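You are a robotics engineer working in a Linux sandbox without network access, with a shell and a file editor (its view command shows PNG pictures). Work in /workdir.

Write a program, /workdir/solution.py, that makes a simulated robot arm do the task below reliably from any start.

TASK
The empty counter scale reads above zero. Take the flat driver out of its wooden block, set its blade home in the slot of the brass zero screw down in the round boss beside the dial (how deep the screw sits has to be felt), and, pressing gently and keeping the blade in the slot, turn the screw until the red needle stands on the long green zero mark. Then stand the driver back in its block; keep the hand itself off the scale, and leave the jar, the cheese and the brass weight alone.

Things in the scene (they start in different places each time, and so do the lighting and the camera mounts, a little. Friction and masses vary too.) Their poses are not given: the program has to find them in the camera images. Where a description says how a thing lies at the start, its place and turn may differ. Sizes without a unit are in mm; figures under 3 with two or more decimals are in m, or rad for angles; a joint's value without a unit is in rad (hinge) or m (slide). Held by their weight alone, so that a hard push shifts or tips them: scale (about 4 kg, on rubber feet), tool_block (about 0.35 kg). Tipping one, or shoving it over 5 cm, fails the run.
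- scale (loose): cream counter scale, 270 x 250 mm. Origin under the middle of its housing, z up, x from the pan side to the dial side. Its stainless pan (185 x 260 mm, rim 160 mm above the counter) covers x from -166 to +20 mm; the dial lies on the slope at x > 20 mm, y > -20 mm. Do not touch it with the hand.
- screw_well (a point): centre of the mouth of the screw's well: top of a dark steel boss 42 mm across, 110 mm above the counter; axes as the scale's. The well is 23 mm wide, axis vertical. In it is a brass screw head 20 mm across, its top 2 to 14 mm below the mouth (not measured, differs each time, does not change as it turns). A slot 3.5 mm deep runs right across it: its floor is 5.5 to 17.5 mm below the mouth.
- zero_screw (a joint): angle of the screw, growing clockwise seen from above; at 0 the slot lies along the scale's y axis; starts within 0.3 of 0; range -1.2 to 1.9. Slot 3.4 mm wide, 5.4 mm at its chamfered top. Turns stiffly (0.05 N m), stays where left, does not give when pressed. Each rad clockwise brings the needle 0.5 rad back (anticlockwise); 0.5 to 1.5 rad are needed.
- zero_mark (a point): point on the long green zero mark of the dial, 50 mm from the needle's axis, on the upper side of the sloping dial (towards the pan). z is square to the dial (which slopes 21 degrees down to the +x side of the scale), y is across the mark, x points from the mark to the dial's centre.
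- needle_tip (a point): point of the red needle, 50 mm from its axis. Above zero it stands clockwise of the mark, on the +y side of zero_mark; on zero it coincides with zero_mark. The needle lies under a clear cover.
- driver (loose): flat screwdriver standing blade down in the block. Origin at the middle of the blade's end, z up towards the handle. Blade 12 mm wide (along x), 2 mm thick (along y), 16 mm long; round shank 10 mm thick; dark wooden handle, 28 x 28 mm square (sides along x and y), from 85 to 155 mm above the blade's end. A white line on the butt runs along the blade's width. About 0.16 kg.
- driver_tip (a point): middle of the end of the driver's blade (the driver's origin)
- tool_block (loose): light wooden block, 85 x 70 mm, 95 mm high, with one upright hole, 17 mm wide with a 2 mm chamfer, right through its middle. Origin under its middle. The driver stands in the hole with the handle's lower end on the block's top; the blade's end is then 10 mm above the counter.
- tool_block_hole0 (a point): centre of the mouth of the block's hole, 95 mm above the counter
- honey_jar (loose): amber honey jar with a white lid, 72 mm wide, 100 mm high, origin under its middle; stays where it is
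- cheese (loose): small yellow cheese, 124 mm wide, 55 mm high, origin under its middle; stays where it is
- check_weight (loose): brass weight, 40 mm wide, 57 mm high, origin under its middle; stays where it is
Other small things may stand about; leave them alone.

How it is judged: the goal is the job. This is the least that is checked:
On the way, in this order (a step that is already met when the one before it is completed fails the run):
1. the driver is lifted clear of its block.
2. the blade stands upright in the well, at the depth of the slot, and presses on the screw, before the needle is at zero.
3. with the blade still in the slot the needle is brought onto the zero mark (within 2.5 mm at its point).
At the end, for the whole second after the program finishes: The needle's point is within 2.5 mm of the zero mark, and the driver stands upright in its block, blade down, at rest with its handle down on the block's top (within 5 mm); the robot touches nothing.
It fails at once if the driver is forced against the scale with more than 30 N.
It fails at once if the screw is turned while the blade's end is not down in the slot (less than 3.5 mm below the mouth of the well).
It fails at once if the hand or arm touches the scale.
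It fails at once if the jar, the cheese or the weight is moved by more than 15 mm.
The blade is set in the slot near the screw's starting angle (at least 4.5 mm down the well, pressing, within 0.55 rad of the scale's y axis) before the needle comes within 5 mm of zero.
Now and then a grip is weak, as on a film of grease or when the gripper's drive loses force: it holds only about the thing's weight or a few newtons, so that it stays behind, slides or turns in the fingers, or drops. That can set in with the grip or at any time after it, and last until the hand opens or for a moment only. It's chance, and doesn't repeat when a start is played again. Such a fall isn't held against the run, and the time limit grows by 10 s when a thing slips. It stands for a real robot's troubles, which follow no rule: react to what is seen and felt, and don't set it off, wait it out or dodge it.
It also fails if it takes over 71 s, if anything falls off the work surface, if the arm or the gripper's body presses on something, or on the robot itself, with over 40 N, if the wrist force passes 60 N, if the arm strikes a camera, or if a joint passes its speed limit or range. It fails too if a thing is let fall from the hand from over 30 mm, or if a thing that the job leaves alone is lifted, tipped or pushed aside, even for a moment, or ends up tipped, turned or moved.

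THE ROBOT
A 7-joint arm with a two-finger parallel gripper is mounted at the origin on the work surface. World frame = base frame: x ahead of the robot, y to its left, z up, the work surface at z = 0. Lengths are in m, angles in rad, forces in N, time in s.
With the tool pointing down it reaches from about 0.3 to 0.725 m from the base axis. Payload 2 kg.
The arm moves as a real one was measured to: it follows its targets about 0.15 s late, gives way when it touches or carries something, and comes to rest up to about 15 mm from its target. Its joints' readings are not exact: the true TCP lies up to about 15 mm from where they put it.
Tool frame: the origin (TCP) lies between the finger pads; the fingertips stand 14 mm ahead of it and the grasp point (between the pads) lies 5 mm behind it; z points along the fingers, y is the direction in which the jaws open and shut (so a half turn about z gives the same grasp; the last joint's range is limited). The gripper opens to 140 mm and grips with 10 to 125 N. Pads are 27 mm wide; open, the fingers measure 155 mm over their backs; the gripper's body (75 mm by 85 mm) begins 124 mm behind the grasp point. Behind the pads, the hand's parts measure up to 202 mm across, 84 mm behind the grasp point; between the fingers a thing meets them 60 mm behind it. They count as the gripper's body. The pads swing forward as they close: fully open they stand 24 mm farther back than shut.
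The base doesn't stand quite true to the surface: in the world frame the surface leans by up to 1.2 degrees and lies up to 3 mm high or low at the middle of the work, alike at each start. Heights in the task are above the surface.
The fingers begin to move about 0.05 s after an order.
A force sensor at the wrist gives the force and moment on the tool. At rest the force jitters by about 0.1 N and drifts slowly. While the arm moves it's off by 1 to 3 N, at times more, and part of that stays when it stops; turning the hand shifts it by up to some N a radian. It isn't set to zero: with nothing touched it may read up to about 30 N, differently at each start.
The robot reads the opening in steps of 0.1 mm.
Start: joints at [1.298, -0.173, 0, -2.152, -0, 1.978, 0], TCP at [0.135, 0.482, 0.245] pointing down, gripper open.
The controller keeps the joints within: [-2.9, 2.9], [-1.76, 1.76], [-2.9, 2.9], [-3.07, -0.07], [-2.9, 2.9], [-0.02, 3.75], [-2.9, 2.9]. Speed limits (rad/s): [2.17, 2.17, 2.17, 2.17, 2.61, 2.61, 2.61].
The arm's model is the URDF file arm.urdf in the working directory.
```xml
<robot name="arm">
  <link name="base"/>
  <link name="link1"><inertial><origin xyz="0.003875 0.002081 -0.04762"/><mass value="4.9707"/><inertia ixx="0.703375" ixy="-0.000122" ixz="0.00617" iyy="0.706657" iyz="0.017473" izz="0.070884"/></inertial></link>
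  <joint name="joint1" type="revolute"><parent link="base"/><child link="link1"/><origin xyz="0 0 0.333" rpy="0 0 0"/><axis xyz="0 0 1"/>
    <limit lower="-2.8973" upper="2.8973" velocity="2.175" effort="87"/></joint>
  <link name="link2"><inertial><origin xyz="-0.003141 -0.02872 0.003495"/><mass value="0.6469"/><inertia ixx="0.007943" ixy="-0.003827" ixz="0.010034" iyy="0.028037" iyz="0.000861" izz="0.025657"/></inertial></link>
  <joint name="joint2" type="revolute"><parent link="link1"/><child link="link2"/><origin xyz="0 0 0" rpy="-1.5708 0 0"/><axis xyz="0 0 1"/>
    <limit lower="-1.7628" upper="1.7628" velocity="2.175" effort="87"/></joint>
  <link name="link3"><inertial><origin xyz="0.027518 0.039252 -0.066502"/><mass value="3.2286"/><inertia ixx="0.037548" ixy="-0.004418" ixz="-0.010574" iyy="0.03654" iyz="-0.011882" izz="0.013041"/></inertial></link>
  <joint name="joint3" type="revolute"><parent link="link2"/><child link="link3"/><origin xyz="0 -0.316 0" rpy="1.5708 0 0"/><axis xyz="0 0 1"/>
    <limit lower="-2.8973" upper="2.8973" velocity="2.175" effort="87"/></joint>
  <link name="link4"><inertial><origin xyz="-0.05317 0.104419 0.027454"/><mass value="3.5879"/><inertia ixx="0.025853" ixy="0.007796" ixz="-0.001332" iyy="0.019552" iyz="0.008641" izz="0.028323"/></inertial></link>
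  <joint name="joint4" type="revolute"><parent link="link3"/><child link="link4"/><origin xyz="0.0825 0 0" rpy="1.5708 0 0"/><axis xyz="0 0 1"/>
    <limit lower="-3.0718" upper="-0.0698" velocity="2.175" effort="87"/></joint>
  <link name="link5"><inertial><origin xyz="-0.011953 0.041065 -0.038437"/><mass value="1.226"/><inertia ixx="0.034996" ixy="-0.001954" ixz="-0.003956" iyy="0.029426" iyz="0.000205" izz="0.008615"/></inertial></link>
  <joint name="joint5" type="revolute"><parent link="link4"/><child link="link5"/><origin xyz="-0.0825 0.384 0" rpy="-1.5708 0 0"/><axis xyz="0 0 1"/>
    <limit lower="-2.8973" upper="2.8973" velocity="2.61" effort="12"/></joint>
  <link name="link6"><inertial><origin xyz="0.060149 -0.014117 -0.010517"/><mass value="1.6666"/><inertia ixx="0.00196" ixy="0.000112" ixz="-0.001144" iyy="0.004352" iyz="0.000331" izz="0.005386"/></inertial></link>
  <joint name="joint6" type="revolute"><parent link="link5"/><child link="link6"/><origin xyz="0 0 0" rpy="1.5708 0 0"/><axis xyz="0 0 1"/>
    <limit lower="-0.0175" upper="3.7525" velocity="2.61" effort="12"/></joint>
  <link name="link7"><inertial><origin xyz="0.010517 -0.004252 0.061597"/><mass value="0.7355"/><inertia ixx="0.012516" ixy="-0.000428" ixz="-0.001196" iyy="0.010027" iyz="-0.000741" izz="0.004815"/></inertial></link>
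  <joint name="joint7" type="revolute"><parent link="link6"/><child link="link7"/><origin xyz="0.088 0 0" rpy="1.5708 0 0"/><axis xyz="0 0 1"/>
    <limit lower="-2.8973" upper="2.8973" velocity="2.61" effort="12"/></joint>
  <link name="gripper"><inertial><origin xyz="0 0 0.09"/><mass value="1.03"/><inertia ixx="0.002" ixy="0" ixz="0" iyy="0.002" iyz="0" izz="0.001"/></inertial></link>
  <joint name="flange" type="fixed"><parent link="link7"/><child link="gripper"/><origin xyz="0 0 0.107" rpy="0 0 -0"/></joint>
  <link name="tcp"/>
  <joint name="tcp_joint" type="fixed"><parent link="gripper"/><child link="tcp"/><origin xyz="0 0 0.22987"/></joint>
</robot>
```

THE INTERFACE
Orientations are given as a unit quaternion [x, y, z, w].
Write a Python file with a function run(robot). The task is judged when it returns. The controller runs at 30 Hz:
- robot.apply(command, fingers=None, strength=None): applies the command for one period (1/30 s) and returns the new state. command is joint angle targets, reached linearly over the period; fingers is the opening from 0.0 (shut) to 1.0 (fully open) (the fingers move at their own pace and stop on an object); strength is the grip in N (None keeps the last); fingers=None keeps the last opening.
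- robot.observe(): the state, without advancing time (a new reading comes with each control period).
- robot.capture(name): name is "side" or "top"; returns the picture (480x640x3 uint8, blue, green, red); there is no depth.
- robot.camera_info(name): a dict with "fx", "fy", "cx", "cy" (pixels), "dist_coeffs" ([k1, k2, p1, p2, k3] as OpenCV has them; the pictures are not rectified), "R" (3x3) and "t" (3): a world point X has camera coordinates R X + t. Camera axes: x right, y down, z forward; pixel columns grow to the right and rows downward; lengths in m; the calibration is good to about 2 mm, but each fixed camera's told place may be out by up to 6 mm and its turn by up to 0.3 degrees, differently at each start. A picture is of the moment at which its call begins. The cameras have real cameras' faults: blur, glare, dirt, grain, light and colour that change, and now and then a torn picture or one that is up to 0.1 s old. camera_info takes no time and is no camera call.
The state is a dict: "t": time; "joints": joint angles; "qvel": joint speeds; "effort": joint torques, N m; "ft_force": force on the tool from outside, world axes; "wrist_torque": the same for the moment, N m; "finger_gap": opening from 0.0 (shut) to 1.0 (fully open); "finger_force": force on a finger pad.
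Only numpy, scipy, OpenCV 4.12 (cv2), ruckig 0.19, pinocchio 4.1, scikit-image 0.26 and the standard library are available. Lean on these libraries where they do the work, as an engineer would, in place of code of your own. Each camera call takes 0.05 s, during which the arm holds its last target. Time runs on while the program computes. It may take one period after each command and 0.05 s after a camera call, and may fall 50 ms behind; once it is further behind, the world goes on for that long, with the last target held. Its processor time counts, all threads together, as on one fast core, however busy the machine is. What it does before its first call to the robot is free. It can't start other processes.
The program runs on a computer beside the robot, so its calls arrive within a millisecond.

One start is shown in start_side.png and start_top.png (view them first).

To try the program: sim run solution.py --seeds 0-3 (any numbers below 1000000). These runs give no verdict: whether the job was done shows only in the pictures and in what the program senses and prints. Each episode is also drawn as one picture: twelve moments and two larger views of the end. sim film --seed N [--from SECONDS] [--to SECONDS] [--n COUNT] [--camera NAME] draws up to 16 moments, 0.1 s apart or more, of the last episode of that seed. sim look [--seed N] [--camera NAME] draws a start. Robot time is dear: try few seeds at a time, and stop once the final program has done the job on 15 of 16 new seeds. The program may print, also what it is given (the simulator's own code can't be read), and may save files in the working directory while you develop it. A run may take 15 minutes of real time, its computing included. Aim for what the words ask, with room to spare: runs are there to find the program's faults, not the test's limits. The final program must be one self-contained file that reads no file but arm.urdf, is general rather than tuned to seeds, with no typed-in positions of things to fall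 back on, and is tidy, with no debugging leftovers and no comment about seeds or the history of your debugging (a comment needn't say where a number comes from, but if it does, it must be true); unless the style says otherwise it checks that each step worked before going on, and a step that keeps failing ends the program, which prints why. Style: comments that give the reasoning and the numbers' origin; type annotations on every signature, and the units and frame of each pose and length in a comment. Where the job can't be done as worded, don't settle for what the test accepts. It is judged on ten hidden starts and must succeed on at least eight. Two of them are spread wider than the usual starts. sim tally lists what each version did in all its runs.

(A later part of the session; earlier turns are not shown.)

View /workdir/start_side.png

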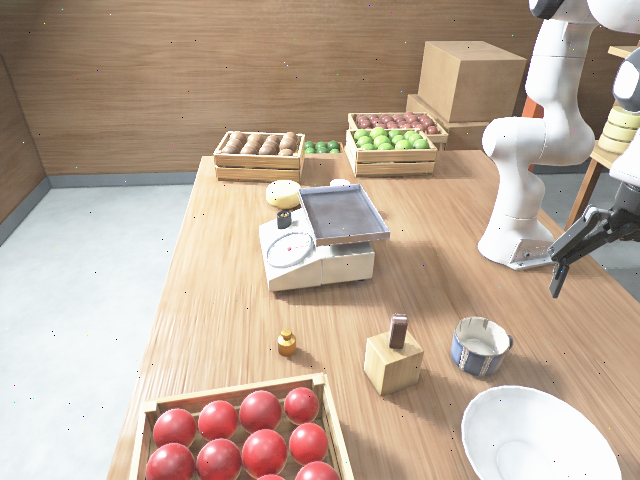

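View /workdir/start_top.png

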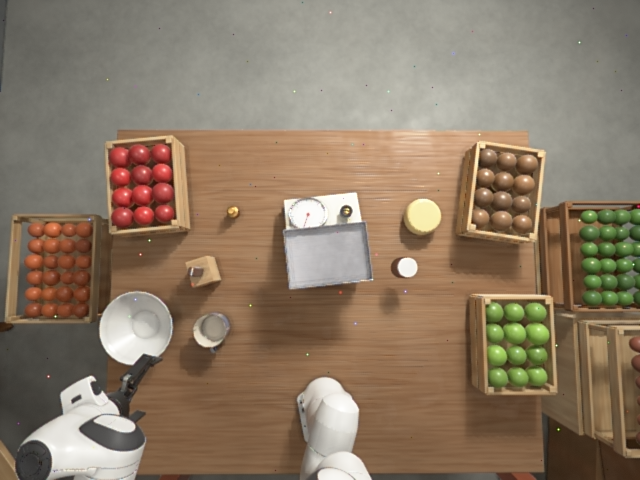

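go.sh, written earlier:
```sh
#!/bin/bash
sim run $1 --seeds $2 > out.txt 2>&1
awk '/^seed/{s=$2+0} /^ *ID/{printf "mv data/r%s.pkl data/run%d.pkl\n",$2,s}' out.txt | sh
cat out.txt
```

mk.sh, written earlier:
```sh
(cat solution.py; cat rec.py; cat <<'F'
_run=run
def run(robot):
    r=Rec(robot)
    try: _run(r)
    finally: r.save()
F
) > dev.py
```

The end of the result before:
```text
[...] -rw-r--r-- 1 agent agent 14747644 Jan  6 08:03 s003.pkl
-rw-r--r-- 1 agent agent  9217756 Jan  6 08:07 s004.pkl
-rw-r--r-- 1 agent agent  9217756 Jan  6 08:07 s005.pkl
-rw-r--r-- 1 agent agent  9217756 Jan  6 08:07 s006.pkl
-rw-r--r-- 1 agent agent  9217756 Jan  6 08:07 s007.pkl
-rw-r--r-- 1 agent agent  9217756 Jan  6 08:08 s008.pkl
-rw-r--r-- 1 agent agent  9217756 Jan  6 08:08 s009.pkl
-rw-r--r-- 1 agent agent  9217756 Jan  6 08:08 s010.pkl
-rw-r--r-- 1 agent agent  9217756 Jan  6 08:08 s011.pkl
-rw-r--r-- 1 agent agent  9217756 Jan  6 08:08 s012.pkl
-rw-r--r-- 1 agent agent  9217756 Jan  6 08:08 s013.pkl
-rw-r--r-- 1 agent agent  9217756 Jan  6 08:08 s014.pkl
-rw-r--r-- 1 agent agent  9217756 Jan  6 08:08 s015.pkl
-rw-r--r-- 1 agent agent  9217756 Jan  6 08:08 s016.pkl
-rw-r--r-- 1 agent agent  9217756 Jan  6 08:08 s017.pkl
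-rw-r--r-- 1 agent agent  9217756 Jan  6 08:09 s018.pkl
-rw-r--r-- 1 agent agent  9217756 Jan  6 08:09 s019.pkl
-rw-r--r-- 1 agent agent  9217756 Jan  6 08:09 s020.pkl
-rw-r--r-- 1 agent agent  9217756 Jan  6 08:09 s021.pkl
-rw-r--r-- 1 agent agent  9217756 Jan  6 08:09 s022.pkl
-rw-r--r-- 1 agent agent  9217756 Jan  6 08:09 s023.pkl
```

```bash
cd /workdir && sed -n 300,402p solution.py; echo ......; sed -n 948,982p solution.py; cat f1.txt f2.txt | grep -A22 -E "^seed 20(12|15)"
```

```bash
cd /workdir && rm data/r857446.pkl; cat > rec.py <<'E'
import pickle, numpy as np
class Rec:
    def __init__(s,r):
        s.r=r;s.log=[];s.pics=[];s.marks=[];s.info={c:r.camera_info(c) for c in('top','side')};s.t=0
        s.id='%06d'%(abs(s.info['top']['t'][0])*1e9%1e6)
    def apply(s,q,fingers=None,strength=None):
        st=s.r.apply(q,fingers,strength);s.log.append(dict(st,cmd=np.array(q),fingers=fingers));s.t=st['t'];return st
    def observe(s): return s.r.observe()
    def capture(s,n):
        im=s.r.capture(n);s.pics.append((s.t,n,im,len(s.log)));return im
    def camera_info(s,n): return s.r.camera_info(n)
    def save(s):
        pickle.dump(dict(log=s.log,pics=s.pics[:36],info=s.info,sights=_SL[:12]),open('data/r%s.pkl'%s.id,'wb'));print('ID',s.id)
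_sd=sight_driver;_SL=[]
def sight_driver(c,im,em,ex,*a):
    o=_sd(c,im,em,ex,*a);_SL.append((im.astype('u1'),em.astype('u1'),ex.homogeneous.copy()));print('      sight',o);return o
E
sh mk.sh; export OMP_NUM_THREADS=1; ./go.sh dev.py 2012; python sv.py 2012 2015; cat dial.py | head -30
```

```text
    Fruit and crates have glints and dark gaps too, so all of the signs are asked for at once."""
    def light(points: Array) -> Array:
        return np.log(sample(image, camera.project(points)) + 8.0)

    yaws = np.linspace(-np.pi / 2, np.pi / 2, 16, endpoint=False)
    strips = np.array([(x, y, 0.0) for y in (-0.009, 0.0, 0.009)  # flank, line, flank
                       for x in np.linspace(-0.009, 0.009, 5)])
    butt = light(spot + np.array([strips @ rot_z(yaw).T for yaw in yaws]))
    butt = butt.reshape(-1, 3, 5, 3).mean(2)
    ridges = butt[:, 1, 0] - butt[:, ::2, 0].max(1)  # white stands out most in blue
    best = ridges.argmax()
    top = light(arc(np.array([*spot[:2], BLOCK_TOP]), 0.028, 0.0, 2 * np.pi, 24)[0])
    # The handle and its shadow take up part of the block's top, so only its lighter part counts.
    wood = top[np.argsort(top[:, 2])[10:]]
    darkness = wood[0, 2] - butt[best, ::2, 2].max()
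    whiteness = (butt[best, 1, 0] - butt[best, 1, 2]) - (wood[:, 0] - wood[:, 2]).mean()
    signs = np.clip([ridges[best], darkness, whiteness], 0.0, 0.5)
    return float(np.cbrt(signs.prod()) * np.exp(-5.0 * wood.std(0).max())), float(yaws[best])


def fit_handle(camera: Camera, image: Array, guess: Array) -> tuple[float, Array]:
    """Refine the pose `guess` of the butt by drawing the handle and its line on a plain ground.
    Returns the ratio of the picture's variation to what the drawing leaves of it, and the pose."""
    middle = camera.project(guess[None, :3])
    pixels, colours = pixel_grid(image, middle, 7.0)
    near = np.linalg.norm(pixels - middle, axis=1) < 7.0
    pixels, colours = pixels[near], colours[near]
    ground = np.c_[np.ones(len(pixels)), pixels - middle]
    boxes = prism(HANDLE_HALF, HANDLE_HALF, -np.ptp(HANDLE_Z), 0.0), prism(0.013, 0.0025, 0.0, 1e-4)
    free = np.eye(4)[[0, 1, 3]]

    def misfit(change: Array) -> Array:
        handle, line = (cover(pixels, camera.project(place(guess + change @ free, box)), 0.45)
                        for box in boxes)
        return unexplained(np.c_[(1 - handle)[:, None] * ground, handle, line], colours)[0].ravel()

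    fit = least_squares(misfit, np.zeros(3), x_scale=[0.001, 0.001, 0.1], max_nfev=10)
    return unexplained(ground, colours)[0].std() / fit.fun.std(), guess + fit.x @ free


def find_driver(camera: Camera, image: Array, scale: Array) -> Array:
    """Pose of the standing driver's tip in the overhead camera, by the white line on its butt."""
    view, points = plan_view(camera, image, BUTT_Z, 0.0025)
    small, large = np.ones((5, 5), np.uint8), np.ones((21, 21), np.uint8)
    line = cv2.blur(cv2.morphologyEx(view[..., 0].copy(), cv2.MORPH_TOPHAT, small), (3, 3))
    plain = cv2.morphologyEx(view[..., 2].copy(), cv2.MORPH_OPEN, small)
    dark = cv2.morphologyEx(plain, cv2.MORPH_BLACKHAT, large)
    likely = cv2.GaussianBlur(line * dark, (0, 0), 1.0)
    likely[(abs((points - scale[:3]) @ rot_z(scale[3]))[..., :2] < 0.15).all(-1)] = 0.0
    distance = np.hypot(points[..., 0], points[..., 1])
    likely[(distance < 0.27) | (distance > 0.76)] = 0.0  # out of the arm's reach
    ranked = sorted((*score_handle(camera, image, points[r, c]), *points[r, c, :2])
                    for r, c in peaks(likely, 2, 50))
    fits = []
    for score, yaw, x, y in ranked[-4:]:
        ratio, pose = fit_handle(camera, image, np.array([x, y, BUTT_Z, yaw]))
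        fits.append((score * (ratio - 1.0), *pose))
    if not fits or max(fits)[0] < 0.07:
        raise Failure("the driver is not to be seen")
    _, x, y, _, yaw = max(fits)
    return np.array([x, y, TIP_AT_REST, yaw])


def read_needle(camera: Camera, image: Array, scale: Array) -> tuple[float, float]:
    """The needle's angle clockwise of zero and its standard error (rad; inf if it is hidden).
    The pan often hides the green mark, but the mark lies straight up the slope from the pivot,
    so the scale's pose gives its direction."""
    uphill = np.array([-np.cos(SLOPE), 0.0, np.sin(SLOPE)])
    dial = np.array([uphill, [0.0, 1.0, 0.0]])

    def draw(on_dial: Array) -> Array:
        return camera.project(place(scale, PIVOT + on_dial @ dial))

    pivot = draw(np.zeros(2))
    to_pixels = (draw(0.01 * np.eye(2)) - pivot) / 0.01
    pixels, colours = pixel_grid(image, draw(prism(0.046, 0.046, 0.0, 0.0)[:, :2]), 0.0)
    on_dial = (pixels - pivot) @ np.linalg.inv(to_pixels)
    pan = prism(np.ptp(PAN_X) / 2, PAN_HALF_Y, *PAN_Z) + [np.mean(PAN_X), 0.0, 0.0]
    hidden = cover(pixels, camera.project(place(scale, pan)), 1.0) > 0.2  # 1.4 pixels to spare
    keep = (np.linalg.norm(on_dial, axis=1) < 0.043) & (on_dial[:, 0] > -0.016) & ~hidden
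    if keep.sum() < 40:
        return 0.0, np.inf
    pixels, red = pixels[keep], colours[keep] @ NEEDLE_TINT[camera.name]
    rim = arc(np.zeros(3), HUB_RADIUS, 0.0, 2 * np.pi, 12)[0][:, :2]
    hub = draw(rim)

    def explain(fit: Array) -> tuple[Array, Array]:
        """fit: the pivot's shift in pixels, the needle's angle, the log of the blur in pixels."""
        moved, blur = pixels - fit[:2], np.exp(fit[3])
        along = np.array([np.cos(fit[2]), np.sin(fit[2])]) @ to_pixels
        along /= np.linalg.norm(along)
        ahead, aside = ((moved - pivot) @ np.array([along, [-along[1], along[0]]]).T).T
        cap = cover(moved, hub, 0.6 * blur)
        needle = np.exp(-0.5 * (aside / blur) ** 2) * expit(2 * ahead) * (1 - cap)
        return unexplained(np.c_[needle, cap, np.ones(len(red))], red)

    def cost(fit: Array) -> float:
        left, mix = explain(fit)
        return float(left @ left) if min(mix[:2]) > 0 else np.inf

    # The hub first, since the needle is so thin that it is missed from a pivot half a pixel off.
    shifts = np.mgrid[-2:3, -2:3].reshape(2, -1).T
    shift = max(shifts, key=lambda s: cover(pixels - s, hub) @ (red - np.median(red))).astype(float)
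......
        return True

    def slide_at_block(self) -> float:
        """How much higher in the hand (m) the driver is seen than it was gripped, to within about
        5 mm. What is farther off looks higher too, so the known error in place is taken out."""
        if self.seen_at_block is None:
            return 0.0
        ray = self.arm.pose[:3] - self.side.position
        farther = (self.stand_seen - self.hole)[:2] @ ray[:2] / (ray[:2] @ ray[:2])
        return self.seen_at_block.up + farther * ray[2]

    # ---- the screw

    def find_well(self, attempt: int) -> None:
        """Find the tip in the hand, and the mouth of the well in the arm's world."""
        arm = self.arm
        right = self.side.rightward(self.well_seen)
        away = np.cross(UP, right)
        # The top camera is off here about as much as it proved to be at the block.
        guess = place(self.scale_top, WELL) + np.append(self.hole[:2] - self.stand[:2], 0.0)
        # A later attempt looks against another background and touches another spot.
        hover = guess + (HOVER_Z - WELL[2]) * UP - 0.008 * attempt * right
        face_on = np.arctan2(-right[1], -right[0])
        if arm.pose[2] > TRAVEL_Z - 0.01:
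            self.go([*gate(guess), face_on])
        if not arm.move(np.append(hover, face_on), 0.12, 0.5, guard=8.0):
            self.rise(arm.pose[2] + 0.02)
            self.adjust_tool(0.0, -0.025, 0.0)
            raise Setback("the blade met the scale early, so the driver must have slid down")
        broad, tip = self.sight(), arm.where()[:3]
        self.go([*hover, face_on + np.pi / 2])
        narrow = self.sight()
        if broad is None or narrow is None:
            raise Setback("the driver is not to be seen over the well")
        # Edge on, the jaws keep the driver on the hand's axis, so what is off is the arm or the
seed 2012: ran (69.73 s, 0.66 s of it while the program computed)
  peaks (forces smoothed over 0.04 s; joint_speed as a share of its limit): {'wrist_N': 6.95, 'joint_speed': 0.59}
  printed:
      0.9 s  scale at [ 0.438  0.014  0.    -0.101], driver at [ 0.453 -0.187  0.01   0.027], needle 0.43 rad above zero
     13.2 s  the driver is out of its block
     20.8 s  the blade does not find the boss
     27.7 s  the driver is not to be seen over the well
     38.7 s  the blade came down on the boss, not in the well
     52.6 s  the blade is in the slot, 8.8 mm down the well
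     61.2 s  the needle stands -0.9 mm from the mark
     68.3 s  done
seed 2013: ran (47.38 s, 0.52 s of it while the program computed)
  peaks (forces smoothed over 0.04 s; joint_speed as a share of its limit): {'wrist_N': 4.71, 'joint_speed': 0.57}
  printed:
      1.0 s  scale at [0.562 0.025 0.    0.21 ], driver at [ 0.511 -0.356  0.01   0.121], needle 0.63 rad above zero
     13.1 s  the grip is slipping: taking a fresh hold
     16.8 s  the driver is out of its block
     28.8 s  the blade is in the slot, 15.1 mm down the well
     39.3 s  the needle stands +0.2 mm from the mark
     45.9 s  done
seed 2014: ran (41.69 s, 0.51 s of it while the program computed)
  peaks (forces smoothed over 0.04 s; joint_speed as a share of its limit): {'wrist_N': 3.71, 'joint_speed': 0.57}
  printed:
--
seed 2015: ran (62.21 s, 0.51 s of it while the program computed)
  peaks (forces smoothed over 0.04 s; joint_speed as a share of its limit): {'wrist_N': 6.18, 'joint_speed': 0.57}
  printed:
      0.8 s  scale at [ 0.536 -0.024  0.     0.222], driver at [0.456 0.375 0.01  0.184], needle 0.39 rad above zero
     10.3 s  the grip is slipping: taking a fresh hold
     13.4 s  the driver is out of its block
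     26.5 s  the blade is in the slot, 5.4 mm down the well
     34.6 s  the needle stands +3.4 mm from the mark
     46.1 s  the blade is in the slot, 5.7 mm down the well
     54.2 s  the needle stands +0.5 mm from the mark
     60.8 s  giving up: the driver does not seem to stand in its block
seed 2008 drawn, picture: /workdir/pics/film_75_2008.png
seed 2009 drawn, picture: /workdir/pics/film_75_2009.png
seed 2010 drawn, picture: /workdir/pics/film_75_2010.png
seed 2011 drawn, picture: /workdir/pics/film_75_2011.png
seed 2012 drawn, picture: /workdir/pics/film_75_2012.png
seed 2013 drawn, picture: /workdir/pics/film_75_2013.png
seed 2014 drawn, picture: /workdir/pics/film_75_2014.png
seed 2015 drawn, picture: /workdir/pics/film_75_2015.png
8 run
```

```text
seed 2012: ran (42.58 s, 1.2 s of it while the program computed)
  peaks (forces smoothed over 0.04 s; joint_speed as a share of its limit): {'wrist_N': 4.38, 'joint_speed': 0.57}
  printed:
      1.1 s  scale at [ 0.438  0.014  0.    -0.101], driver at [ 0.453 -0.187  0.01   0.027], needle 0.43 rad above zero
          sight Sighting(right=-0.0005238987735327113, up=-0.009418756858171342, lean=-0.010995499588054717)
     13.3 s  the driver is out of its block
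          sight Sighting(right=0.0031178363278512246, up=-0.012131376931355482, lean=-0.010358376853929057)
          sight Sighting(right=6.26780324135906e-05, up=-0.010310969722814589, lean=-0.0024112028628878505)
     25.8 s  the blade is in the slot, 8.5 mm down the well
     34.1 s  the needle stands -0.8 mm from the mark
          sight Sighting(right=-0.003124794253296213, up=-0.009536344117628551, lean=-0.006188672245905927)
     41.0 s  done
    ID 857446
seed 2012 drawn, picture: /workdir/pics/film_78_2012.png
1 run
2012 [-0.524 -9.419 -0.011]
2012 [ 3.1180e+00 -1.2131e+01 -1.0000e-02]
2012 [ 6.3000e-02 -1.0311e+01 -2.0000e-03]
2012 [-3.125e+00 -9.536e+00 -6.000e-03]
2015 [ 5.9490e+00 -1.2897e+01 -1.2000e-02]
2015 [-6.850e+00 -1.724e+01  1.000e-02]
2015 [-9.776e+00 -1.674e+01  9.000e-03]
2015 [ 3.2950e+00 -1.4206e+01 -1.3000e-02]
import sys,pickle
from solution import *
class R:
    def __init__(s,d):s.d=d
    def camera_info(s,c):return s.d['info'][c]
    def capture(s,c):return s.q.pop(0)
def pic(r,cam,L): r.q=[p[2] for p in L];return cam.picture()
def scene(d):
    r=R(d);top,side=Camera(r,'top'),Camera(r,'side');T=[p for p in d['pics'] if p[1]=='top'];S=[p for p in d['pics'] if p[1]=='side']
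    a,b=pic(r,top,T[:3]),pic(r,side,S[:3]);sc=find_scale(top,a);e=join(housing_edges(),boss_edges(side,sc));ss=fit_edges(side,b,e,fit_edges(side,b,e,sc,.026),.002)
    return r,top,side,T,S,sc,ss
if __name__=='__main__':
  O=[]
  for n in sys.argv[1:]:
    d=pickle.load(open('data/run%s.pkl'%n,'rb'));r,top,side,T,S,sc,ss=scene(d)
    for cam,L,p in((top,T,sc),(side,S,ss)):
        im=pic(r,cam,L[-3:]);u,v=np.meshgrid(np.linspace(.065,-.015,320),np.linspace(.03,-.03,240),indexing='ij')
        X=PIVOT+u[...,None]*[-np.cos(SLOPE),0,np.sin(SLOPE)]+v[...,None]*[0,-1,0];px=cam.project(place(p,X)).astype('f4')
        o=cv2.remap(im,px,None,cv2.INTER_CUBIC);lo,hi=np.percentile(o,[1,90]);o=np.clip((o-lo)/(hi-lo)*240,0,255).astype('u1')
        for x in(110,130):cv2.line(o,(x,0),(x,12),(255,0,0))
        cv2.putText(o,'%s %.3f'%(n,read_needle(cam,im,p)[0]),(3,315),0,.6,(255,0,0),2);O.append(o)
  while len(O)%8 and len(O)>8:O.append(O[0]*0)
  cv2.imwrite('pics/a.png',np.vstack([np.hstack(O[i:i+8]) for i in range(0,len(O),8)]))
```

View /workdir/pics/a.png

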